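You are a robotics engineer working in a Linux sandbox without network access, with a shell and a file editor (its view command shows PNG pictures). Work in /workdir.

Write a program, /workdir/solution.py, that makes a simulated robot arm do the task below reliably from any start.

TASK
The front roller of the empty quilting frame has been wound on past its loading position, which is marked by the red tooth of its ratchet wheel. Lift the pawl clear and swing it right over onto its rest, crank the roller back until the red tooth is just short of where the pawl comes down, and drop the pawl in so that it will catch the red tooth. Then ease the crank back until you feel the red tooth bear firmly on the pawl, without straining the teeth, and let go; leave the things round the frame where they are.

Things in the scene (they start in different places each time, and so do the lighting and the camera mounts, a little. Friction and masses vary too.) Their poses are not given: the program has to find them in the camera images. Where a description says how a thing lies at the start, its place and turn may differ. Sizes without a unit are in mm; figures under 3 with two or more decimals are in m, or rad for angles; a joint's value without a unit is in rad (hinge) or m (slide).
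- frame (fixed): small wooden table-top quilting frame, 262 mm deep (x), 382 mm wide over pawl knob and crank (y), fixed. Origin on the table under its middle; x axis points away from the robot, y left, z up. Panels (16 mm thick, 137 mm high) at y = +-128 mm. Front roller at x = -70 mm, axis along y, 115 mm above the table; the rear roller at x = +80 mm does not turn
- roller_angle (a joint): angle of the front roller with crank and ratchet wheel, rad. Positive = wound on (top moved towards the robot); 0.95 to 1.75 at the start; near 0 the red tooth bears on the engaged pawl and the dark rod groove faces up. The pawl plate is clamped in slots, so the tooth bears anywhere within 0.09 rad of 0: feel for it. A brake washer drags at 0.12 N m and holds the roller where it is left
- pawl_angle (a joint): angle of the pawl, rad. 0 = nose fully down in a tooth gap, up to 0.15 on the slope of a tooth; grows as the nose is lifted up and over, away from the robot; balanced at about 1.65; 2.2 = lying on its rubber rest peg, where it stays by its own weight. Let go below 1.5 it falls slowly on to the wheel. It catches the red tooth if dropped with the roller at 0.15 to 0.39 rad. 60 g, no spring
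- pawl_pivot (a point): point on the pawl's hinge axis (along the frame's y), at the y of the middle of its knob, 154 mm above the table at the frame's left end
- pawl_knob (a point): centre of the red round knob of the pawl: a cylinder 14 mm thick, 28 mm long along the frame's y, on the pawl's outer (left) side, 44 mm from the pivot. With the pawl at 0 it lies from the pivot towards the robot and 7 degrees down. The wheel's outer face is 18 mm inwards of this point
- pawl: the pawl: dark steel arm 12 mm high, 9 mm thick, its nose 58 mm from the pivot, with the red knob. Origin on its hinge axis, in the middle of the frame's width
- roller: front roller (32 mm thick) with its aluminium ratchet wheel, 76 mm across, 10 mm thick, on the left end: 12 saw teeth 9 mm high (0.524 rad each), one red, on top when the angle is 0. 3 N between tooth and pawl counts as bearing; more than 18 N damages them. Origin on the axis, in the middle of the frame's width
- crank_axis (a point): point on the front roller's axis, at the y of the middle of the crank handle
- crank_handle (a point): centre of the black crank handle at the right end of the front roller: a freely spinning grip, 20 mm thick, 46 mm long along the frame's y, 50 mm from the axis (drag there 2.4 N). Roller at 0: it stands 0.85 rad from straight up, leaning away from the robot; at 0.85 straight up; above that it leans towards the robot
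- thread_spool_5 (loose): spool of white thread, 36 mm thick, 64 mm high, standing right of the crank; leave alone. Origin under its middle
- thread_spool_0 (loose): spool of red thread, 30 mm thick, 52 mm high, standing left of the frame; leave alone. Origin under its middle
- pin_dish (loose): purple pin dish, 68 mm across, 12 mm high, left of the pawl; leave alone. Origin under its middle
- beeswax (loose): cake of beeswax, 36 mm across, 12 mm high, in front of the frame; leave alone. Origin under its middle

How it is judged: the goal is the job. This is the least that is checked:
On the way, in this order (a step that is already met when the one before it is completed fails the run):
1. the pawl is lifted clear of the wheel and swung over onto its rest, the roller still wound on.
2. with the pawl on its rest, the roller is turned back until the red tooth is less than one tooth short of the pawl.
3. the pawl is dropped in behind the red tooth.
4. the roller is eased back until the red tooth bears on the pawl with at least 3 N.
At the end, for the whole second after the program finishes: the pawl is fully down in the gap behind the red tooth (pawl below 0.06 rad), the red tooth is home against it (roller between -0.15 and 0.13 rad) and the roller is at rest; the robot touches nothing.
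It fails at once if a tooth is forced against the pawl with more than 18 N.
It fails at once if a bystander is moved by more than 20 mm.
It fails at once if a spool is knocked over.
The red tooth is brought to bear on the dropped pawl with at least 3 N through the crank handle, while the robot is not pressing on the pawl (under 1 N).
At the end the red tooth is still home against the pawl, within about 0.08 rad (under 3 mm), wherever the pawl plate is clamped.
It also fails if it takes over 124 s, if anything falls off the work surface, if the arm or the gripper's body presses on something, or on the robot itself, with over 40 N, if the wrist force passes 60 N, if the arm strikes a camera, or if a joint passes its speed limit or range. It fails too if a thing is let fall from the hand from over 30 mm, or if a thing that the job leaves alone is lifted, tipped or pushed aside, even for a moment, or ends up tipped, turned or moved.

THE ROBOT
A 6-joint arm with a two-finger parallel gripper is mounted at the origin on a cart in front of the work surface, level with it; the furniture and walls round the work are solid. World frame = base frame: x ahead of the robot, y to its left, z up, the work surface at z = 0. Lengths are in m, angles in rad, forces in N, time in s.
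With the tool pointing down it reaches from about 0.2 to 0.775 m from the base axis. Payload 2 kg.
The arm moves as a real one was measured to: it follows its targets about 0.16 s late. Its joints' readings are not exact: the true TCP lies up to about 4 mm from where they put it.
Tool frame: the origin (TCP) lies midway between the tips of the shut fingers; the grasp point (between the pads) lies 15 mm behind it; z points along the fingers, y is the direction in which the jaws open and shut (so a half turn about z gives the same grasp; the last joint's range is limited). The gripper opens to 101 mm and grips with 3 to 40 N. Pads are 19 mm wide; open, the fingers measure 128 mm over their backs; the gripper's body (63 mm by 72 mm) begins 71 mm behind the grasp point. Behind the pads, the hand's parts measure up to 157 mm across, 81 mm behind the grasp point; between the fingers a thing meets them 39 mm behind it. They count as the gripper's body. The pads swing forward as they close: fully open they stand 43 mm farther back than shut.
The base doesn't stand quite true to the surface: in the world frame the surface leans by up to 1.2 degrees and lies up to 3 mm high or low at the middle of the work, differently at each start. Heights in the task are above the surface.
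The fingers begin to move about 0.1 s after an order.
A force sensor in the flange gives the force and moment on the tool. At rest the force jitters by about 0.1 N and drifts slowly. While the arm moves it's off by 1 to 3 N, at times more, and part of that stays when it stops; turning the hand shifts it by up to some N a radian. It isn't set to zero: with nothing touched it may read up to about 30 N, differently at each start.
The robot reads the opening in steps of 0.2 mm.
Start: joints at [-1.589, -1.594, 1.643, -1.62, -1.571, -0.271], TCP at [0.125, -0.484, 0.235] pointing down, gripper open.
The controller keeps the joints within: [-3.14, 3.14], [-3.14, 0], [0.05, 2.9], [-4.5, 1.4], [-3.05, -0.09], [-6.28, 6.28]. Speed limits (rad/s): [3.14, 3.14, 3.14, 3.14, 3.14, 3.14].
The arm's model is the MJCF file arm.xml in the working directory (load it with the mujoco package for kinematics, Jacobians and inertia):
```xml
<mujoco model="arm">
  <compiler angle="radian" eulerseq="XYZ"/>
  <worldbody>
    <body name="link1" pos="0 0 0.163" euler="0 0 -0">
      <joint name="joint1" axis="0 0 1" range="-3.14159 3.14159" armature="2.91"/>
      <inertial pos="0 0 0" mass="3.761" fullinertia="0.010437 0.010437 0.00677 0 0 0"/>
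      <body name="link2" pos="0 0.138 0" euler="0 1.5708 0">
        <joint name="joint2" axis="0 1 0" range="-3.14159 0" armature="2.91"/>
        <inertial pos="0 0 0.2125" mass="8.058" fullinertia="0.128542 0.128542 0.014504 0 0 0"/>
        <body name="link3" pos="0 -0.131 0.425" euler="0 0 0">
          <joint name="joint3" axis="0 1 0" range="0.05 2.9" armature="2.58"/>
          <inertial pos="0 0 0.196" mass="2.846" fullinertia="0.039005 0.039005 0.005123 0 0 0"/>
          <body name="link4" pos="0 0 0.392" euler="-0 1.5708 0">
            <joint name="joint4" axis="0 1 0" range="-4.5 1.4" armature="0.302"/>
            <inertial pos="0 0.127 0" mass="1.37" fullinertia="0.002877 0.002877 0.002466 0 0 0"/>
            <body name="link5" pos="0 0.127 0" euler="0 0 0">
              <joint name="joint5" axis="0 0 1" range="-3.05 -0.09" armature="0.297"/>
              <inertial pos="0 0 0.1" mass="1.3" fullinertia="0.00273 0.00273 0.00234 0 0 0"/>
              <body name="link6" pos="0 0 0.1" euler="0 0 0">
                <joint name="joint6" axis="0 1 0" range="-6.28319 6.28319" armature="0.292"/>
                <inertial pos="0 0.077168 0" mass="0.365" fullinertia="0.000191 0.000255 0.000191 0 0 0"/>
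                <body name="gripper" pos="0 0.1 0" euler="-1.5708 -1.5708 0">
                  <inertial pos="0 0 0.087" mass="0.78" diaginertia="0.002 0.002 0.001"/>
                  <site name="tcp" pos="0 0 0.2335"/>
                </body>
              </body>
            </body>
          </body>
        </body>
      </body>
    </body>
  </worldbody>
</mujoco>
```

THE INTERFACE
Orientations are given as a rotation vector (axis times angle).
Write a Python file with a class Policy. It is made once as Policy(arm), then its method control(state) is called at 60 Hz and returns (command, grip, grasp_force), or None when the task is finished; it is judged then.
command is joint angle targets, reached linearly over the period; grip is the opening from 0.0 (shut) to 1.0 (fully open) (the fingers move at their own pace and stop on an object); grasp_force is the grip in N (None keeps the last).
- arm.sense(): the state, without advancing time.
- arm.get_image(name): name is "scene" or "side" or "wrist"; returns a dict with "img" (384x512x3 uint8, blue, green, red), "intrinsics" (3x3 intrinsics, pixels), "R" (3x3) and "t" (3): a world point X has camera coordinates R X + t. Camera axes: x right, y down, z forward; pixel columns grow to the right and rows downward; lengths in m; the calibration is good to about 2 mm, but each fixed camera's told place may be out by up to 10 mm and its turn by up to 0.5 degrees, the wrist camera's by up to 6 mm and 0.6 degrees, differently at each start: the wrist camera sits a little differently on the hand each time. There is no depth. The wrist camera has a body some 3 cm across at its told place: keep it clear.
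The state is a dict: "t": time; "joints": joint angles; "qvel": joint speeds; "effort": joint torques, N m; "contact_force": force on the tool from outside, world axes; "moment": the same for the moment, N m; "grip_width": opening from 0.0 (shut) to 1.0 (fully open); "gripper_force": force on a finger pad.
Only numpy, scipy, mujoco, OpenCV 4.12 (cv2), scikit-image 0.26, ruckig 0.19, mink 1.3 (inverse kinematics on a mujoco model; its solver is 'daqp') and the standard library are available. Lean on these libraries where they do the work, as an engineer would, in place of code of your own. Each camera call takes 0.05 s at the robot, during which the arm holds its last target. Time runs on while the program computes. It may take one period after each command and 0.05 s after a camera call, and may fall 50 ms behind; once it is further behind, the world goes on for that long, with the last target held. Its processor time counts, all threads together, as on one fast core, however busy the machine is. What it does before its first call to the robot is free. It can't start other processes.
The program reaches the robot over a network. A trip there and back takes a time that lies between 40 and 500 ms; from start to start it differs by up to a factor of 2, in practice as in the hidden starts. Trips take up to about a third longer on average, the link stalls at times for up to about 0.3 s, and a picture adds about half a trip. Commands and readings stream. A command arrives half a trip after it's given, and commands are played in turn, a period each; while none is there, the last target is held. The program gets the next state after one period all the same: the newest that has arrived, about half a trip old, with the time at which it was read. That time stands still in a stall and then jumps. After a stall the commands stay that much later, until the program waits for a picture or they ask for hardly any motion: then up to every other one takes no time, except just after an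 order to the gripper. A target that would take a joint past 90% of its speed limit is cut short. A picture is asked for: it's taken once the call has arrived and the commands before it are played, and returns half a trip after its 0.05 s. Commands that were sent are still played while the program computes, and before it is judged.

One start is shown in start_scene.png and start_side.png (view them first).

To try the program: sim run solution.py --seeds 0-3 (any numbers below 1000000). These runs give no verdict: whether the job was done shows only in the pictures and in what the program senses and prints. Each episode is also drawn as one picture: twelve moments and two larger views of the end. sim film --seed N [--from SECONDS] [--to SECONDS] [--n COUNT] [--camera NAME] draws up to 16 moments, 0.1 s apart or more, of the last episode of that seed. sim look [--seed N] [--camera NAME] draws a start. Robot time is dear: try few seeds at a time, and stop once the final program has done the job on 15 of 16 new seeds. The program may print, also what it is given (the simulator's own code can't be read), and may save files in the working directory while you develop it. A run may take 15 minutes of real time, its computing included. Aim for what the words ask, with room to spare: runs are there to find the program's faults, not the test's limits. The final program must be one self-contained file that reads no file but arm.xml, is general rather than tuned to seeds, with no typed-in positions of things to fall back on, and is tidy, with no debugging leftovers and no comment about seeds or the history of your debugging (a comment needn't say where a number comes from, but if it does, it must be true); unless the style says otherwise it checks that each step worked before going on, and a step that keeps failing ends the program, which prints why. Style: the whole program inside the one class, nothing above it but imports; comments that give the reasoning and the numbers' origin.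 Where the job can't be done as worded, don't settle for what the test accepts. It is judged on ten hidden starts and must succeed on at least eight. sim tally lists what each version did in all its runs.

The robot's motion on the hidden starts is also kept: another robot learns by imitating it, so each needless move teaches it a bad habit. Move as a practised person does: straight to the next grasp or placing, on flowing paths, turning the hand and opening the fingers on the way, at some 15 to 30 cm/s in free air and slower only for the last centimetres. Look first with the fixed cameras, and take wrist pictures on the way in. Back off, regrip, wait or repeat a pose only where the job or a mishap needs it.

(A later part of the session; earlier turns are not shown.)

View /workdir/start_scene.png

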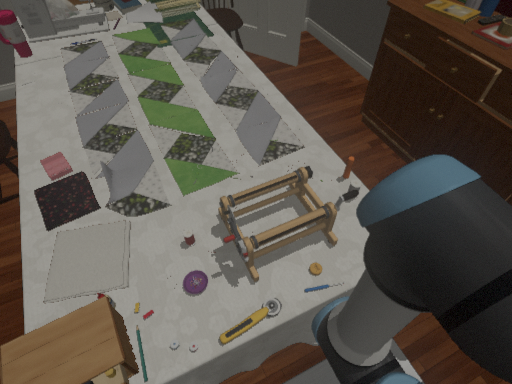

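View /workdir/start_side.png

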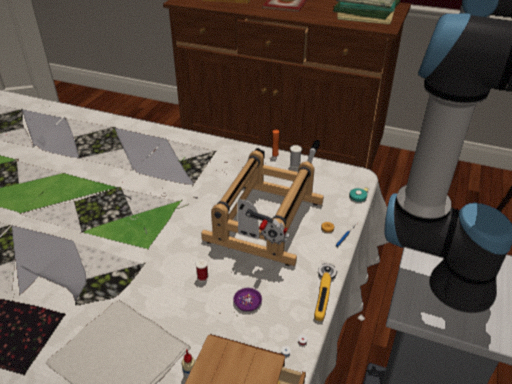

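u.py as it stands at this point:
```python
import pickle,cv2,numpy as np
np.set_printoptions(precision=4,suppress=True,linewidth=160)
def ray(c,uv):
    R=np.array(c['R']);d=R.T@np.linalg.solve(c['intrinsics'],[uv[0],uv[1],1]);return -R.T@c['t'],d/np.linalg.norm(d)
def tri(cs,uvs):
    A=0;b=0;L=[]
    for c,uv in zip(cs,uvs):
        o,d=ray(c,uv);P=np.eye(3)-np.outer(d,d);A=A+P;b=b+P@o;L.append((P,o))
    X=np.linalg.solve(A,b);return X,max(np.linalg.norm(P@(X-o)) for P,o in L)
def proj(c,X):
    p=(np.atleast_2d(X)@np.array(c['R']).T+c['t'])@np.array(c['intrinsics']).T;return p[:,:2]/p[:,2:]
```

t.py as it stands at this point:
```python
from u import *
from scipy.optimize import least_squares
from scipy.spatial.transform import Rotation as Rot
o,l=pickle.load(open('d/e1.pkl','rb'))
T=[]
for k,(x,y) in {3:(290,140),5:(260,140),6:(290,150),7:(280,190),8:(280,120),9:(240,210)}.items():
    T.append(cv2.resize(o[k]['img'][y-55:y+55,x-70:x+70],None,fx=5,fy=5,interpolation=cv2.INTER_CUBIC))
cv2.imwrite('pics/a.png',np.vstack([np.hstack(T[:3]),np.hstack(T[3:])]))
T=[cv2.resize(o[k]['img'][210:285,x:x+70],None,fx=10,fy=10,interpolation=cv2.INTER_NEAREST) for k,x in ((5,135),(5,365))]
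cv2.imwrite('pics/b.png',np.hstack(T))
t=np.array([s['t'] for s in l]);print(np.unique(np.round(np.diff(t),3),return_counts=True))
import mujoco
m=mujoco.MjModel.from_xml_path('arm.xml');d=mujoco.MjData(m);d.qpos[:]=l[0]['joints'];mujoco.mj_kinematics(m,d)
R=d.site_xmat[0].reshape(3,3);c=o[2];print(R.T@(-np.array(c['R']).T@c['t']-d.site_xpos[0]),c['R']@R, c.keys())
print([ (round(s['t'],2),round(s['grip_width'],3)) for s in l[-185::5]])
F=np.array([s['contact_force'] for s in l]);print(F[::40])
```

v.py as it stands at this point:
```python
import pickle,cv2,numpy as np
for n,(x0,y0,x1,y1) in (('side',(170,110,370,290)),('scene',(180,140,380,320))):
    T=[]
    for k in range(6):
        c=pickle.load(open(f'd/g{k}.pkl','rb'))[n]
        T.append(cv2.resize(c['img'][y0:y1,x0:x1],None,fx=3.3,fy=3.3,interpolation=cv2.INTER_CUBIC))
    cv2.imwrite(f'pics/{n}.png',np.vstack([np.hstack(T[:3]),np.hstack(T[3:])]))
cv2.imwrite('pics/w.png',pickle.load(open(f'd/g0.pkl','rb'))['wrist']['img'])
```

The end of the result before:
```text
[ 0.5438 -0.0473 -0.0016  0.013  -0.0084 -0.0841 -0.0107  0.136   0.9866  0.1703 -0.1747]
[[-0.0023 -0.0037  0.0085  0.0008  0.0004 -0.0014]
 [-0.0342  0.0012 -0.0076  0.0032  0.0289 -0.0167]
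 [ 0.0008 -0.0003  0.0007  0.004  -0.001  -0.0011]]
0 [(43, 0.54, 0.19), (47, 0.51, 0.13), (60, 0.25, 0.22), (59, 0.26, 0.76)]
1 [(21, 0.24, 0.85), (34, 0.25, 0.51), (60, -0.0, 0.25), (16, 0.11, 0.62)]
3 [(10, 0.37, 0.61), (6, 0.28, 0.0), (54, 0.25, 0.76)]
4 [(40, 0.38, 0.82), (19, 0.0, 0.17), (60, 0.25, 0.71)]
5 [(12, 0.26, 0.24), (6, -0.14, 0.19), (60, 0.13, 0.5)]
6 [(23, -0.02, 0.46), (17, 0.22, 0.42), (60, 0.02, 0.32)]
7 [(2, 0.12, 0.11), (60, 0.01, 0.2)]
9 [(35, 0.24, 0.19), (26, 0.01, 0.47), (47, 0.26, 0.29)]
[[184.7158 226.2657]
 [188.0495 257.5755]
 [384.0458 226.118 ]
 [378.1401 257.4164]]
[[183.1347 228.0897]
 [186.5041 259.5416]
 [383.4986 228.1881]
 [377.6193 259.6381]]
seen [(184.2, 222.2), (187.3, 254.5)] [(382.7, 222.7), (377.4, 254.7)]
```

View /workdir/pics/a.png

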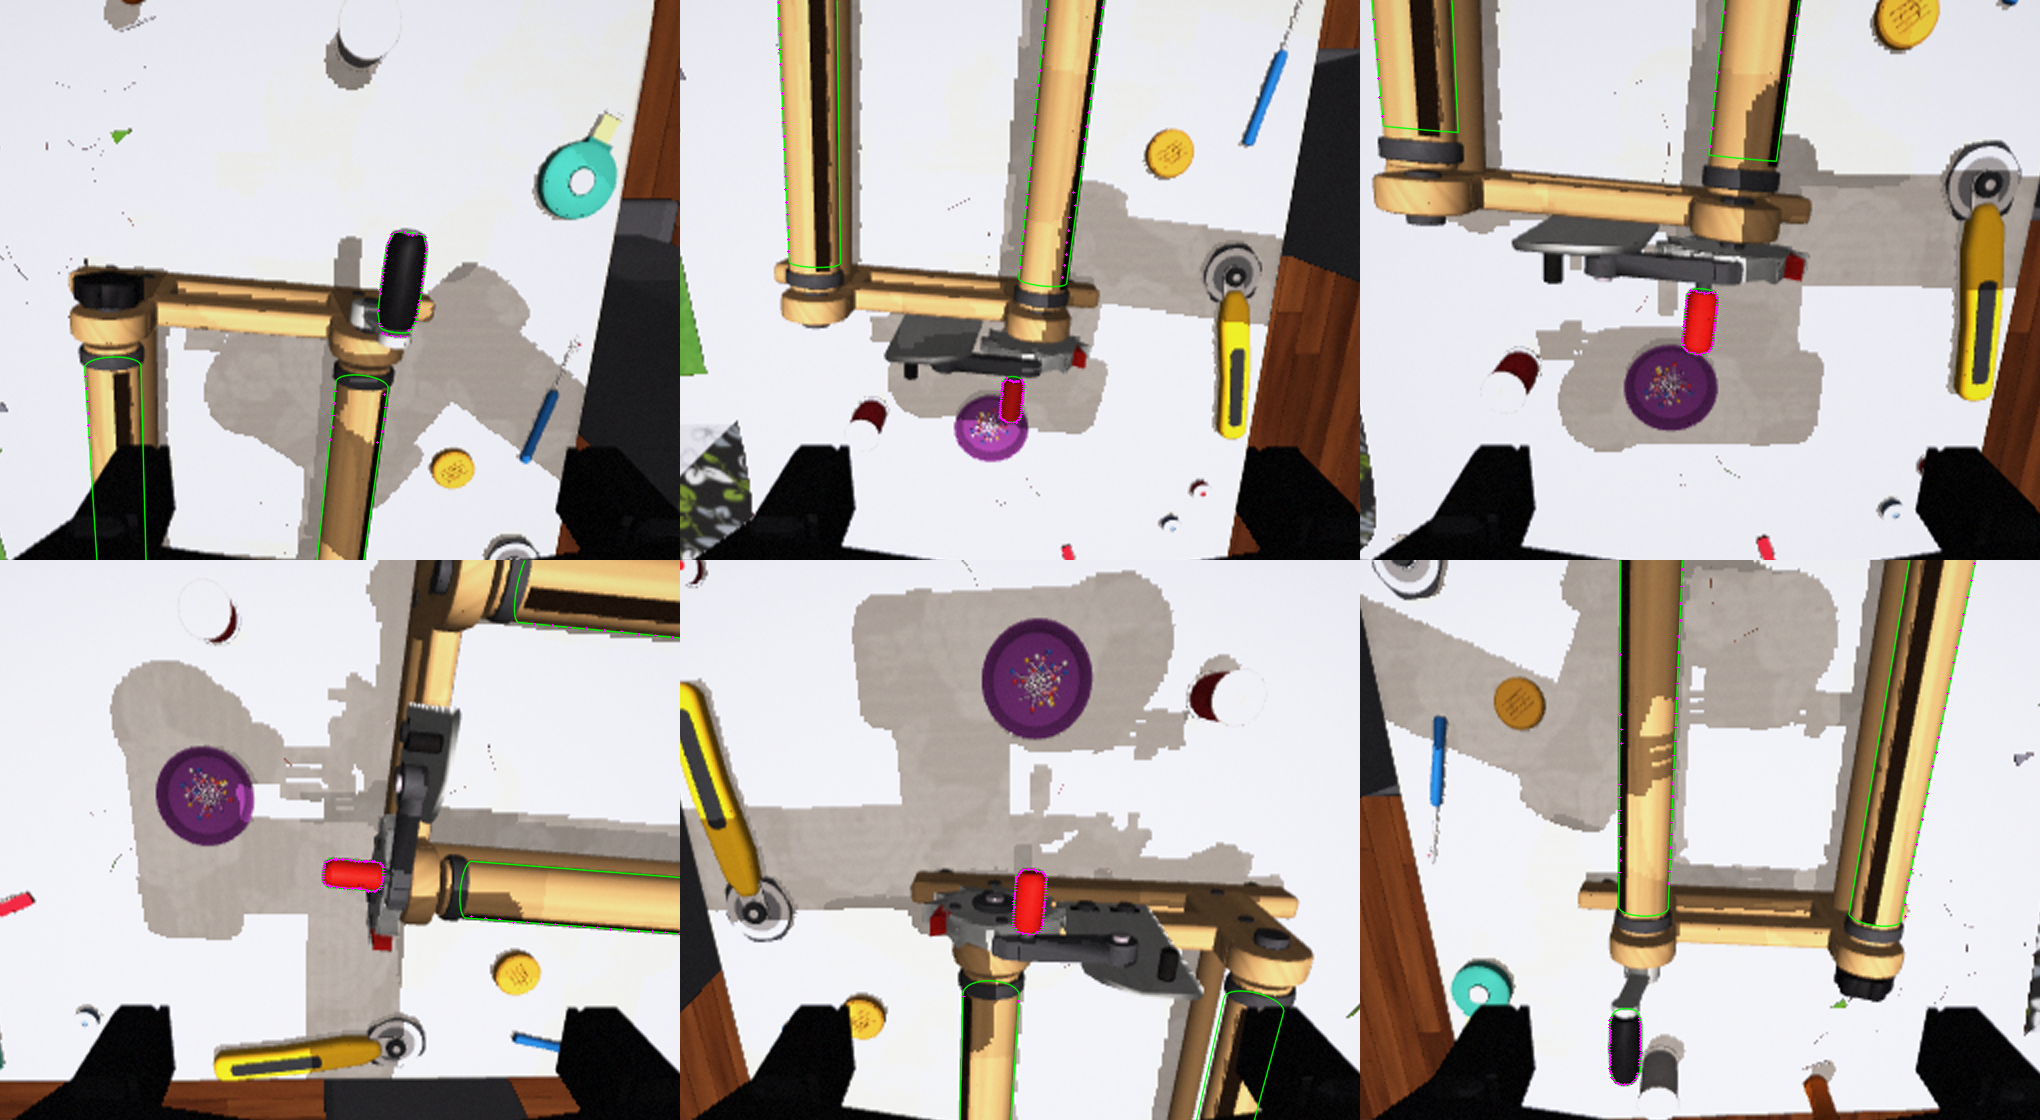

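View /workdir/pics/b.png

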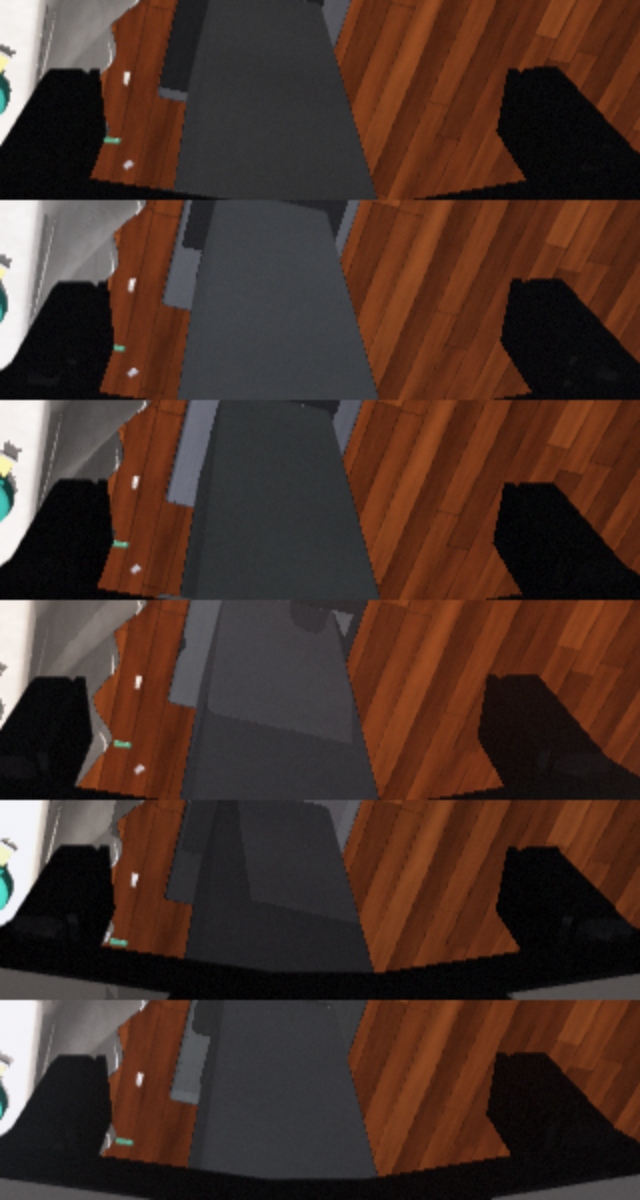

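```bash
cd /workdir; cat > t.py <<'E'
exec(open('ba.py').read().split('M=[')[0])
p=pickle.load(open('d/ba.pkl','rb'))
def pt(obs):
    r=least_squares(lambda X:np.concatenate([pix(p,v,X[None])[0]-u for v,u in obs]),[0,.1,.1]);print(r.x-[0,.0023,0],r.fun.round(1));return r.x
C={3:(290,140),5:(260,140),6:(290,150),7:(280,190),8:(280,120),9:(240,210)}
def a(v,x,y):
    i=list(C).index(v);return v,np.array([C[v][0]-70+(x-700*(i%3))/5-.5,C[v][1]-55+(y-550*(i//3))/5-.5])
print('tooth tip outer');X=pt([a(5,1356,279),a(6,1732,499),a(7,75,765),a(8,755,825)]);print(np.arctan2(-(X[0]+.07),X[2]-.115),np.hypot(X[0]+.07,X[2]-.115),p[8])
print('pivot');pt([a(6,1796,82),a(7,553,820),a(8,1254,936)])
print('peg end');pt([a(5,733,280),a(7,668,853),a(8,1373,998)])
# stretchers
T=[]
for vi in (0,4,5,6,7,9):
    z=4 if vi==0 else 2
    im=cv2.resize(o[vi]['img'],None,fx=z,fy=z,interpolation=cv2.INTER_CUBIC)
    for x in(-.07,.08):
        cv2.polylines(im,[np.int32(cv2.convexHull(np.float32((pix(p,vi,lathe([(-.1,.009),(.1,.009)])+[x,0,.04])+.5)*z-.5))*16)],1,(0,255,0),1,cv2.LINE_AA,4)
    T.append(im[:560,200:880] if vi else im[600:1160,780:1460])
cv2.imwrite('pics/a.png',np.vstack([np.hstack(T[:3]),np.hstack(T[3:])]))
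E
python t.py
```

View /workdir/pics/a.png

```text
tooth tip outer
[-0.1028  0.1503  0.133 ] [-0.9 -0.1 -0.3 -0.2  0.1  0.3 -1.1  0.2]
1.067582131194715 0.03739158925030296 0.9865648088562173
pivot
[-0.01    0.1522  0.1568] [-0.1  1.1  0.7  0.7  0.4 -0.7]
peg end
[0.0089 0.1519 0.1697] [ 0.4  0.5  1.4  0.9 -0.9 -0.8]
```

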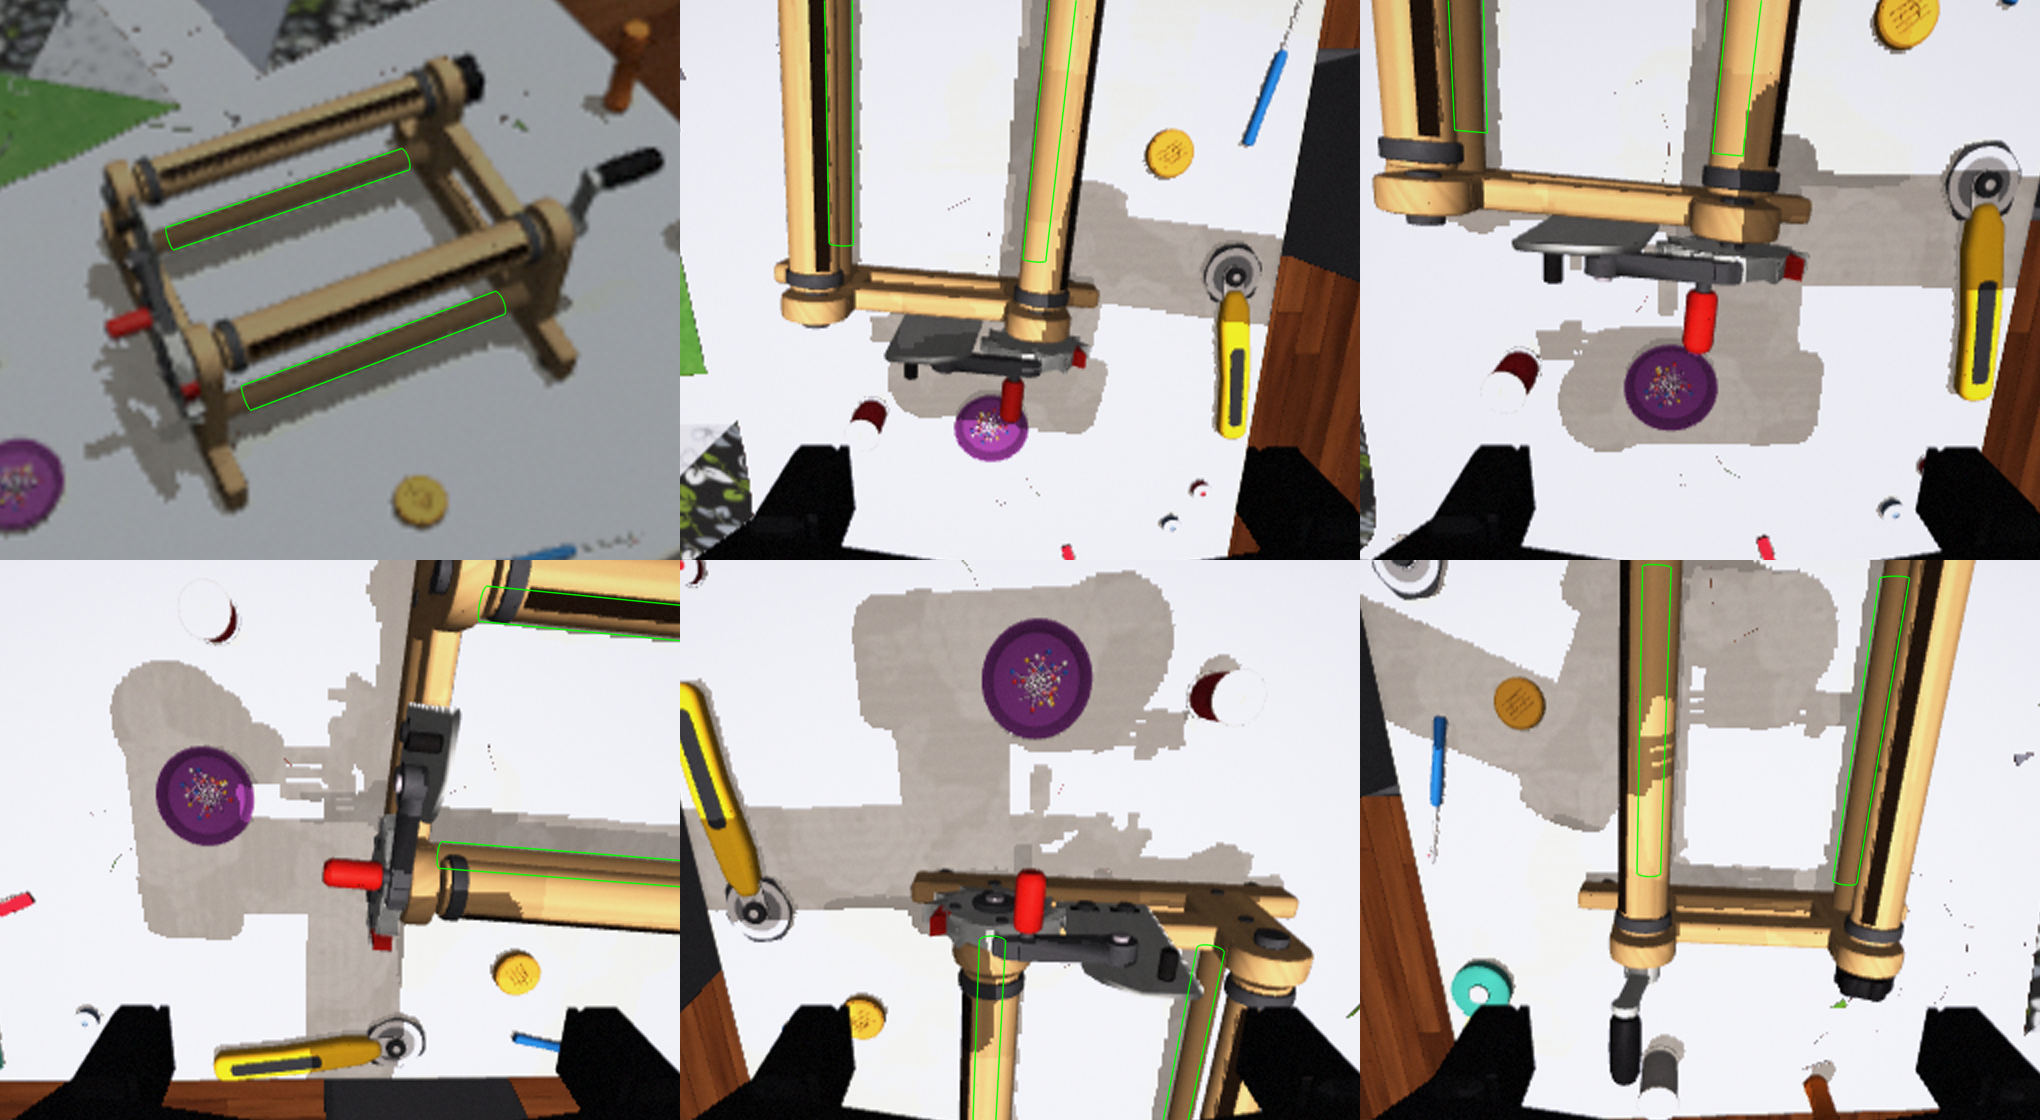

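```bash
cd /workdir; cat > solution.py <<'E'
import cv2
import mink
import mujoco
import numpy as np
import ruckig
from scipy.interpolate import BSpline
from scipy.ndimage import gaussian_filter1d, map_coordinates
from scipy.optimize import least_squares
from scipy.spatial.transform import Rotation, Slerp


class Policy:
    class Failed(Exception):
        """A step could not be done; the message says why."""

    DT = 1 / 60
    TRIES = 3
    SLIDE, PAWL, ROLLER = 6, 7, 8
    KNOB, HANDLE = 4, 5
    KNOB_Y, HANDLE_Y = 0.168, -0.177
    PIVOT_X = -0.012
    LEAN = 0.7
    REST, DROP, SHORT = 2.15, 0.3, 0.27
    SPAN = 0.101
    READY = 0.042

    def __init__(self, arm):
        self.arm = arm
        self.model = mujoco.MjModel.from_xml_path("arm.xml")
        self.config = mink.Configuration(self.model)
        self.task = mink.FrameTask("tcp", "site", position_cost=1.0, orientation_cost=0.3)
        self.limits = [mink.ConfigurationLimit(self.model)]
        self.opening, self.squeeze = self.SPAN, 5.0
        roller = self.turned([(-0.1, 0.016), (0.1, 0.016)])
        stretcher = self.turned([(-0.1, 0.009), (0.1, 0.009)])
        knob = self.turned([(-0.014, 0.005), (-0.012, 0.007), (0.012, 0.007), (0.014, 0.005)])
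        handle = self.turned([(-0.023, 0.007), (-0.016, 0.01), (0.016, 0.01), (0.023, 0.008)])
        self.parts = [("wood", roller), ("wood", roller), ("wood", stretcher),
                      ("wood", stretcher), ("red", knob), ("black", handle)]
        self.steps = self.job()

    def control(self, state):
        self.state = state
        try:
            return next(self.steps, None)
        except self.Failed as why:
            print("Stopped:", why)
            return None

    # ---- the job

    def job(self):
        self.config.update(self.state["joints"])
        self.place, self.turn = self.tcp()
        self.left = self.find_frame()
        self.calibrate_wrist()
        self.opening = self.READY
        P, R = self.PAWL, self.ROLLER

        yield from self.travel(*self.lookout(self.left, self.KNOB))
        self.left = self.refit(self.left, self.KNOB)
        yield from self.descend(self.left, self.KNOB)
        yield from self.grasp(0.014)
        yield from self.swing(self.left, self.KNOB, self.REST, 1.6)
        yield from self.release()
        self.left[P] = self.read_angle(self.left, self.KNOB)

        self.right = self.left.copy()
        yield from self.cross(*self.lookout(self.right, self.HANDLE))
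        self.right = self.refit(self.right, self.HANDLE)
        yield from self.descend(self.right, self.HANDLE)
        yield from self.grasp(0.020)
        yield from self.swing(self.right, self.HANDLE, self.SHORT, 1.2)
        yield from self.release()
        self.right[R] = self.read_angle(self.right, self.HANDLE)

        yield from self.cross(*self.hold(self.left, self.KNOB), land=True)
        yield from self.grasp(0.014)
        yield from self.swing(self.left, self.KNOB, self.DROP, 1.6)
        yield from self.release()
        self.left[P] = self.read_angle(self.left, self.KNOB)

        yield from self.cross(*self.hold(self.right, self.HANDLE), land=True)
        yield from self.feel()
        yield from self.release()
        self.right[R] = self.read_angle(self.right, self.HANDLE)
        yield from self.travel(self.place + [0, 0, 0.05], self.turn)

    def feel(self):
        e = self.right
        yield from self.wait(0.6)
        zero = self.state["contact_force"].copy()
        yield from self.grasp(0.020)
        while e[self.ROLLER] > -0.2:
            e[self.ROLLER] -= 0.03 * self.DT
            yield self.command(*self.hold(e, self.HANDLE))
            a = 0.85 - e[self.ROLLER]
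            along = Rotation.from_rotvec(e[3:6]).apply([np.cos(a), 0, -np.sin(a)])
            if (zero - self.state["contact_force"]) @ along > 8:
                break
        yield from self.wait(1.0)

    # ---- geometry

    @staticmethod
    def turned(profile):
        angles = np.linspace(0, 2 * np.pi, 32, endpoint=False)
        return np.array([(r * np.cos(a), y, r * np.sin(a)) for y, r in profile for a in angles])

    def centres(self, e):
        pawl, crank = e[self.PAWL] - np.radians(7), 0.85 - e[self.ROLLER]
        return np.array([
            (-0.07, 0, 0.115), (0.08, 0, 0.115), (-0.07, 0, 0.04), (0.08, 0, 0.04),
            (self.PIVOT_X + e[self.SLIDE] - 0.044 * np.cos(pawl), self.KNOB_Y, 0.154 + 0.044 * np.sin(pawl)),
            (-0.07 + 0.05 * np.sin(crank), self.HANDLE_Y, 0.115 + 0.05 * np.cos(crank))])

    @staticmethod
    def world(e, points):
        return points @ cv2.Rodrigues(e[3:6])[0].T + e[:3]

    def joint(self, part):
        return self.PAWL if part == self.KNOB else self.ROLLER

    def hold(self, e, part):
        lean = self.LEAN * (1 - e[self.PAWL] / 2.2) if part == self.KNOB else 0.0
        down = Rotation.from_matrix([[0, -1, 0], [-1, 0, 0], [0, 0, -1]])
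        turn = Rotation.from_rotvec(e[3:6]) * Rotation.from_rotvec([0, -lean, 0]) * down
        point = self.centres(e)[part]
        point[1] += np.copysign(0.002, point[1])
        return self.world(e, point) + turn.apply([0, 0, 0.015]), turn

    def lookout(self, e, part):
        place, turn = self.hold(e, part)
        if part == self.HANDLE:
            return self.world(e, np.array([-0.07, self.HANDLE_Y + 0.06, 0.23])), turn
        return place + turn.apply([0.025, 0, -0.095]), turn

    # ---- seeing

    def picture(self, name):
        shot = self.arm.get_image(name)
        blue, green, red = cv2.split(shot["img"].astype(np.float32))
        wood = np.clip(2.5 * (red - blue) / (red + blue + 20) + np.clip(1 - red / 50, 0, 1), 0, 1)
        view = {"K": np.array(shot["intrinsics"]), "R": np.array(shot["R"]), "t": np.array(shot["t"]),
                "wood": wood,
                "red": np.clip(1.2 * (red - np.maximum(green, blue)) / (red + 20), 0, 1),
                "black": 1 - np.clip(np.maximum(np.maximum(red, green), blue) / 150, 0, 1),
                "finger": -np.log(red + 20)}
        return view

    def wrist_picture(self):
        view = self.picture("wrist")
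        view = self.nudged(view, self.mount)
        view["wood"][self.tip_row:] = np.nan
        return view

    @staticmethod
    def nudged(view, nudge):
        turn = cv2.Rodrigues(nudge[3:])[0]
        return {**view, "R": turn @ view["R"], "t": turn @ (view["t"] + nudge[:3])}

    @staticmethod
    def project(view, points):
        p = (points @ view["R"].T + view["t"]) @ view["K"].T
        return p[..., :2] / p[..., 2:]

    @staticmethod
    def sample(image, pixels, outside=0.0):
        return map_coordinates(image, [pixels[..., 1], pixels[..., 0]], order=1, cval=outside)

    def find_edges(self, image, pixels, normals, reach):
        shifts = np.arange(-reach - 2, reach + 2.1, 0.25)
        lines = self.sample(image, pixels[:, None] + shifts[:, None] * normals[:, None], np.nan)
        slope = np.nan_to_num(gaussian_filter1d(lines, 3, axis=1, order=1))[:, 8:-8]
        best = slope.argmin(axis=1)
        rows = np.arange(len(best))
        found = (lines[rows, best] - lines[rows, best + 16] > 0.35) & ~np.isnan(lines).any(axis=1)
        found &= (best > 0) & (best < slope.shape[1] - 1)
        return pixels + shifts[best + 8, None] * normals, found

    def outline(self, view, e, part, count=40):
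        points = self.parts[part][1]
        pixels = self.project(view, self.world(e, points + self.centres(e)[part]))
        ring = cv2.convexHull(pixels.astype(np.float32), returnPoints=False).ravel()
        ring = np.r_[ring, ring[0]]
        sides = np.diff(pixels[ring], axis=0)
        lengths = np.linalg.norm(sides, axis=1)
        run = np.r_[0, np.cumsum(lengths)]
        at = (np.arange(count) + 0.5) / count * run[-1]
        side = np.searchsorted(run, at) - 1
        spots = np.column_stack([np.interp(at, run, axis) for axis in points[ring].T])
        return spots, sides[side, ::-1] * [1, -1] / lengths[side, None], pixels[ring].astype(np.float32)

    def match(self, view, e, parts, reach):
        outlines = {part: self.outline(view, e, part) for part in parts}
        matches = []
        for part, (spots, normals, _) in outlines.items():
            colour = self.parts[part][0]
            pixels = self.project(view, self.world(e, spots + self.centres(e)[part]))
            edges, found = self.find_edges(view[colour], pixels, normals, reach)
            if colour == "wood":
                found &= np.abs(spots[:, 1]) < 0.099
                for other in set(parts) - {part}:
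                    found &= [cv2.pointPolygonTest(outlines[other][2], tuple(p), True) < -2 for p in pixels]
            matches.append((np.full(found.sum(), part), spots[found], normals[found], edges[found]))
        return [np.concatenate(column) for column in zip(*matches)]

    @staticmethod
    def solve(misfit, x, prior, spread, reach):
        weight = 1 / np.sqrt(1 + (2 * misfit(x) / reach) ** 2) / 1.5
        step = least_squares(lambda s: np.r_[weight * misfit(prior + s * spread), s],
                             (x - prior) / spread, method="lm", xtol=1e-3, ftol=1e-3).x
        return prior + step * spread

    def fit(self, views, e, spread, parts, reaches, doubt=1e-6):
        prior = np.r_[e, np.zeros(3 * len(views))]
        spread = np.r_[spread, np.full(3 * len(views), doubt)]
        x = prior

        def shifted(x):
            return [{**view, "t": view["t"] + shift} for view, shift in zip(views, x[9:].reshape(-1, 3))]

        def misfit(x):
            centres = self.centres(x)
            return np.concatenate([((self.project(view, self.world(x, spots + centres[ids])) - edges) * normals).sum(1)
                                   for view, (ids, spots, normals, edges) in zip(shifted(x), matches)])

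        for reach in reaches:
            matches = [self.match(view, x, parts, reach) for view in shifted(x)]
            x = self.solve(misfit, x, prior, spread, reach)
        ids = np.concatenate([match[0] for match in matches])
        return x[:9], np.bincount(ids[np.abs(misfit(x)) < 1.5], minlength=len(self.parts))

    def find_frame(self):
        side, scene = self.picture("side"), self.picture("scene")
        _, _, stats, blobs = cv2.connectedComponentsWithStats((side["red"] > 0.6).astype(np.uint8))
        eye = -side["R"].T @ side["t"]
        start = np.array([0, 0, 0, 0, 0, 0, 0, 0.075, 1.35])
        knob = self.centres(start)[self.KNOB]
        rails = np.array([(x, y, 0.115) for x in (-0.07, 0.08) for y in np.linspace(-0.1, 0.1, 9)])
        beside = np.vstack([rails + [0.035, 0, 0], rails + [-0.035, 0, 0]])
        for view in side, scene:
            view["soft wood"] = cv2.GaussianBlur(view["wood"], (0, 0), 2)
        red_near = cv2.dilate(scene["red"], np.ones((15, 15), np.uint8))
        best, guess = 0.0, None
        for blob in blobs[(stats[:, 4] > 25) & (stats[:, 4] < 300)]:
            ray = side["R"].T @ np.linalg.solve(side["K"], [*blob, 1])
            spot = eye + ray * (knob[2] - eye[2]) / ray[2]
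            if self.sample(red_near, self.project(scene, spot[None]))[0] < 0.5:
                continue
            for yaw in np.arange(-0.8, 0.8, 0.02):
                e = start.copy()
                e[5] = yaw
                e[:3] = spot - self.world(e, knob)
                score = sum(sign * self.sample(view["soft wood"], self.project(view, self.world(e, points))).mean()
                            for view in (side, scene) for sign, points in ((1, rails), (-1, beside)))
                if score > best:
                    best, guess = score, e
        if guess is None:
            raise self.Failed("no frame with a red knob in the fixed cameras")
        spread = [0.02, 0.02, 0.003, 0.008, 0.008, 0.1, 0.002, 0.05, 1e-6]
        e, seen = self.fit([side, scene], guess, spread, range(5), (6, 4, 3, 2), doubt=0.007)
        return e

    def calibrate_wrist(self):
        view = self.picture("wrist")
        across = np.linspace(-0.007, 0.007, 10)
        back = np.linspace(0.0555, 0.0595, 10)
        tips = np.array([(x, s * 0.0505, -0.043) for s in (-1, 1) for x in across]
                        + [(0.0095, s * y, -0.043) for s in (-1, 1) for y in back])
        normals = np.repeat([(1.0, -0.1), (-1.0, -0.17), (0.0, -1.0), (0.0, -1.0)], 10, axis=0)
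        points = self.place + self.turn.apply(tips)
        spread = np.array([0.003] * 3 + [0.005] * 3)
        pixels = self.project(view, points)
        shifts = np.mgrid[-20:21, -20:21].reshape(2, -1).T[:, None]
        contrast = (self.sample(view["finger"], pixels + shifts - 3 * normals)
                    - self.sample(view["finger"], pixels + shifts + 3 * normals))
        shift = shifts[np.clip(contrast, -0.6, 0.6).sum(axis=1).argmax(), 0]
        depth = (points @ view["R"].T + view["t"])[:, 2].mean()
        mount = np.r_[shift * depth / view["K"][0, 0], np.zeros(4)]

        def misfit(x):
            return ((self.project(self.nudged(view, x), points) - edges) * normals).sum(axis=1)[found]

        for reach in (7, 4, 2):
            edges, found = self.find_edges(view["finger"], self.project(self.nudged(view, mount), points), normals, reach)
            mount = self.solve(misfit, mount, np.zeros(6), spread, reach)
        self.fingers_seen = found.reshape(4, -1).sum(axis=1)
        self.mount = mount
        self.tip_row = int(self.project(self.nudged(view, mount), self.place + self.turn.apply([0.0095, 0, 0]))[1]) - 3

    def seek(self, view, e, part):
        joint = self.joint(part)
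        angles = np.arange(0, 2.3, 0.04) if part == self.KNOB else np.arange(-0.2, 1.9, 0.04)
        image = view[self.parts[part][0]]
        radius = self.parts[part][1][:, 0].max()
        line = np.outer(np.linspace(-0.008, 0.008, 5), [0, 1, 0])
        sideways = Rotation.from_rotvec(e[3:6]).inv().apply(view["R"][0]) * radius
        scores = []
        for angle in angles:
            trial = e.copy()
            trial[joint] = angle
            axis = line + self.centres(trial)[part]
            scores.append(sum(sign * self.sample(image, self.project(view, self.world(e, axis + k * sideways))).mean()
                              for sign, k in ((1, -0.6), (1, 0), (1, 0.6), (-1, -1.4), (-1, 1.4))))
        trial[joint] = angles[np.argmax(scores)]
        return trial

    def refit(self, e, part):
        view = self.wrist_picture()
        spread = [0.01, 0.01, 0.006, 0.01, 0.01, 0.02, 0.002, 0.04, 0.3]
        if part == self.HANDLE:
            e = self.seek(view, e, part)
        e, seen = self.fit([view], e, spread, [0, 1, 2, 3, part], (16, 10, 5, 3, 2))
        return e

    def read_angle(self, e, part):
        view = self.wrist_picture()
        spread = [0.0005, 0.002, 0.001] + [1e-6] * 4 + [0.3, 0.3]
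        e, seen = self.fit([view], self.seek(view, e, part), spread, [part], (6, 3, 2))
        return e[self.joint(part)]

    # ---- moving

    def tcp(self):
        pose = self.config.get_transform_frame_to_world("tcp", "site")
        return pose.translation(), Rotation.from_matrix(pose.rotation().as_matrix())

    def command(self, place, turn):
        self.place, self.turn = place, turn
        self.task.set_target(mink.SE3.from_rotation_and_translation(mink.SO3.from_matrix(turn.as_matrix()), place))
        for _ in range(2):
            self.config.integrate_inplace(mink.solve_ik(self.config, [self.task], 1.0, "daqp", 1e-8, limits=self.limits), 1.0)
        return self.stay()

    def stay(self):
        return self.config.q.copy(), self.opening / self.SPAN, self.squeeze

    def wait(self, seconds):
        for _ in range(round(seconds / self.DT)):
            yield self.stay()

    def pace(self, length, speed, acceleration):
        request, plan = ruckig.InputParameter(1), ruckig.Trajectory(1)
        request.target_position = [length]
        request.max_velocity, request.max_acceleration, request.max_jerk = [speed], [acceleration], [4 * acceleration]
        ruckig.Ruckig(1).calculate(request, plan)
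        return [plan.at_time(min(t, plan.duration))[0][0] for t in np.arange(self.DT, plan.duration + self.DT, self.DT)]

    def travel(self, place, turn, via=(), speed=0.28):
        points = np.array([self.place, *via, place])
        degree = min(2, len(points) - 1)
        knots = np.r_[[0] * degree, np.linspace(0, 1, len(points) - degree + 1), [1] * degree]
        curve = BSpline(knots, points, degree)
        grid = np.linspace(0, 1, 400)
        run = np.r_[0, np.cumsum(np.linalg.norm(np.diff(curve(grid), axis=0), axis=1))]
        turns = Slerp([0, 1], Rotation.concatenate([self.turn, turn]))
        for s in self.pace(run[-1], speed, 0.5):
            share = np.clip(s / run[-1], 0, 1)
            yield self.command(curve(np.interp(s, run, grid)), turns(share * share * (3 - 2 * share)))
        yield from self.wait(0.15)

    def descend(self, e, part):
        place, turn = self.hold(e, part)
        yield from self.travel(place, turn, [place - turn.apply([0, 0, 0.075])], 0.15)

    def cross(self, place, turn, land=False):
        def above(p, r):
            axis = r.apply([0, 0, -1])
            return p + axis * (0.25 - p[2]) / axis[2]
        first = above(self.place, self.turn)
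        last = above(place, turn) if land else place
        ahead = (last - first) / np.linalg.norm(last - first)
        via = [(self.place + first) / 2, first, first + 0.08 * ahead]
        if land:
            via += [last - 0.08 * ahead, last, (last + place) / 2]
        yield from self.travel(place, turn, via)

    def swing(self, e, part, goal, speed):
        joint = self.joint(part)
        start = e[joint]
        for s in self.pace(abs(goal - start), speed, 3.0):
            e[joint] = start + np.copysign(s, goal - start)
            yield self.command(*self.hold(e, part))
        yield from self.wait(0.1)

    def grasp(self, thickness):
        self.opening = 0.0
        for _ in range(120):
            yield self.stay()
            if self.state["grip_width"] * self.SPAN < thickness + 0.002:
                break

    def release(self):
        self.opening = self.READY
        yield from self.wait(0.4)
E
cat > devtail.py <<'E'

import pickle, time, os
np.set_printoptions(precision=4,suppress=True,linewidth=170)
Base=Policy
class Policy(Base):
    def __init__(s,arm):
        s.log=[];s.imgs=[];s.fits=[];s.marks=[]
        class A:
            def get_image(_,n):
                r=arm.get_image(n);s.imgs.append(r);return r
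            def sense(_): return arm.sense()
        super().__init__(A())
    def control(s,st):
        if not s.log: s.id='%03d'%(int(abs(st['contact_force'][0])*1e5)%1000);print('ID',s.id)
        r=super().control(st)
        s.log.append((st,r,s.place,getattr(s,'left',np.zeros(9))[7],getattr(s,'right',np.zeros(9))[8]))
        if r is None or len(s.log)%600==0: pickle.dump((s.log,s.imgs,s.fits,s.marks),open(f'/workdir/d/r{s.id}.pkl','wb'))
        return r
    def fit(s,views,e,spread,parts,*a,**k):
        t=time.process_time();r=super().fit(views,e,spread,parts,*a,**k)
        print('%.1f fit'%s.state['t'],r[0],r[1],'d',((r[0]-e)[:3]*1e3).round(1),'%.2fs'%(time.process_time()-t))
        s.fits.append((len(s.imgs)-1,{k:views[-1][k] for k in 'KRt'},r[0].copy(),list(parts)));return r
    def calibrate_wrist(s):
        super().calibrate_wrist();print('mount',s.mount)
def wrap(n):
    def f(s,*a,**k):
        s.marks.append((n,len(s.log)));return (yield from getattr(Base,n)(s,*a,**k))
    setattr(Policy,n,f)
for n in ('travel','grasp','swing','release','feel'): wrap(n)
E
cat > t.py <<'E'
from u import *
import time
from solution import Policy
for k in list(range(6)):
    g=pickle.load(open(f'd/g{k}.pkl','rb'))
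    class A:
        def get_image(s,n): return g[n]
    p=Policy(A());p.config.update(g['st']['joints']);p.place,p.turn=p.tcp()
    f=p.fit
    def ff(*a,**k): r=f(*a,**k);print(a[1][:6],r[1]);return r
    p.fit=ff
    t=time.time();e=p.find_frame();t1=time.time();p.calibrate_wrist();print(k,e,'\n  ',p.mount,p.fingers_seen,p.tip_row,t1-t,time.time()-t1)
E
python t.py
```

```text
[ 0.5509 -0.0368 -0.      0.      0.      0.2   ] [36 41 30 46 80  0]
0 [ 0.5578 -0.0289 -0.0001 -0.0003 -0.0145  0.2399  0.0009  0.0639  1.35  ] 
   [-0.0012  0.0022 -0.0029 -0.0012 -0.0007 -0.0022] [10 10 10 10] 195 0.13430190086364746 0.023742198944091797
[ 0.5774 -0.0567 -0.      0.      0.     -0.28  ] [53 59 38 42 80  0]
1 [ 0.58   -0.0715 -0.0028  0.0001  0.     -0.3053  0.001   0.0903  1.35  ] 
   [ 0.0003  0.0054 -0.0012 -0.0023 -0.0007 -0.0052] [10 10 10 10] 200 0.11332106590270996 0.02133321762084961
[ 0.5802 -0.0338 -0.      0.      0.     -0.28  ] [51 57 63 55 80  0]
2 [ 0.5888 -0.0364 -0.0024 -0.0004 -0.0068 -0.21    0.0015  0.1041  1.35  ] 
   [-0.0004  0.0059  0.0013 -0.0023  0.0006  0.0051] [10 10 10 10] 201 0.10902166366577148 0.021270275115966797
[ 0.5782  0.0373 -0.      0.      0.     -0.18  ] [51 54 67 57 80  0]
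3 [ 0.584   0.0338 -0.0028  0.0009 -0.0002 -0.1898  0.0002  0.0832  1.35  ] 
   [-0.005   0.0043 -0.0008 -0.0019 -0.003  -0.0037] [10 10 10 10] 198 0.14212727546691895 0.02438521385192871
[ 0.5393 -0.054   0.      0.      0.     -0.12  ] [37 55 51 53 80  0]
4 [ 0.549  -0.0543 -0.0017  0.0002 -0.0055 -0.0922  0.0012  0.1006  1.35  ] 
   [ 0.0001 -0.0026  0.0005  0.0011  0.0003  0.0019] [10 10 10 10] 187 0.1118018627166748 0.023145437240600586
[ 0.6033  0.0134 -0.      0.      0.      0.2   ] [35 37 39 48 80  0]
5 [ 0.6038  0.0104 -0.001  -0.0009 -0.0027  0.196   0.0016  0.0763  1.35  ] 
   [-0.0012 -0.0003  0.0034  0.0004 -0.0014 -0.0044] [10 10 10 10] 190 0.11583423614501953 0.013378143310546875
```

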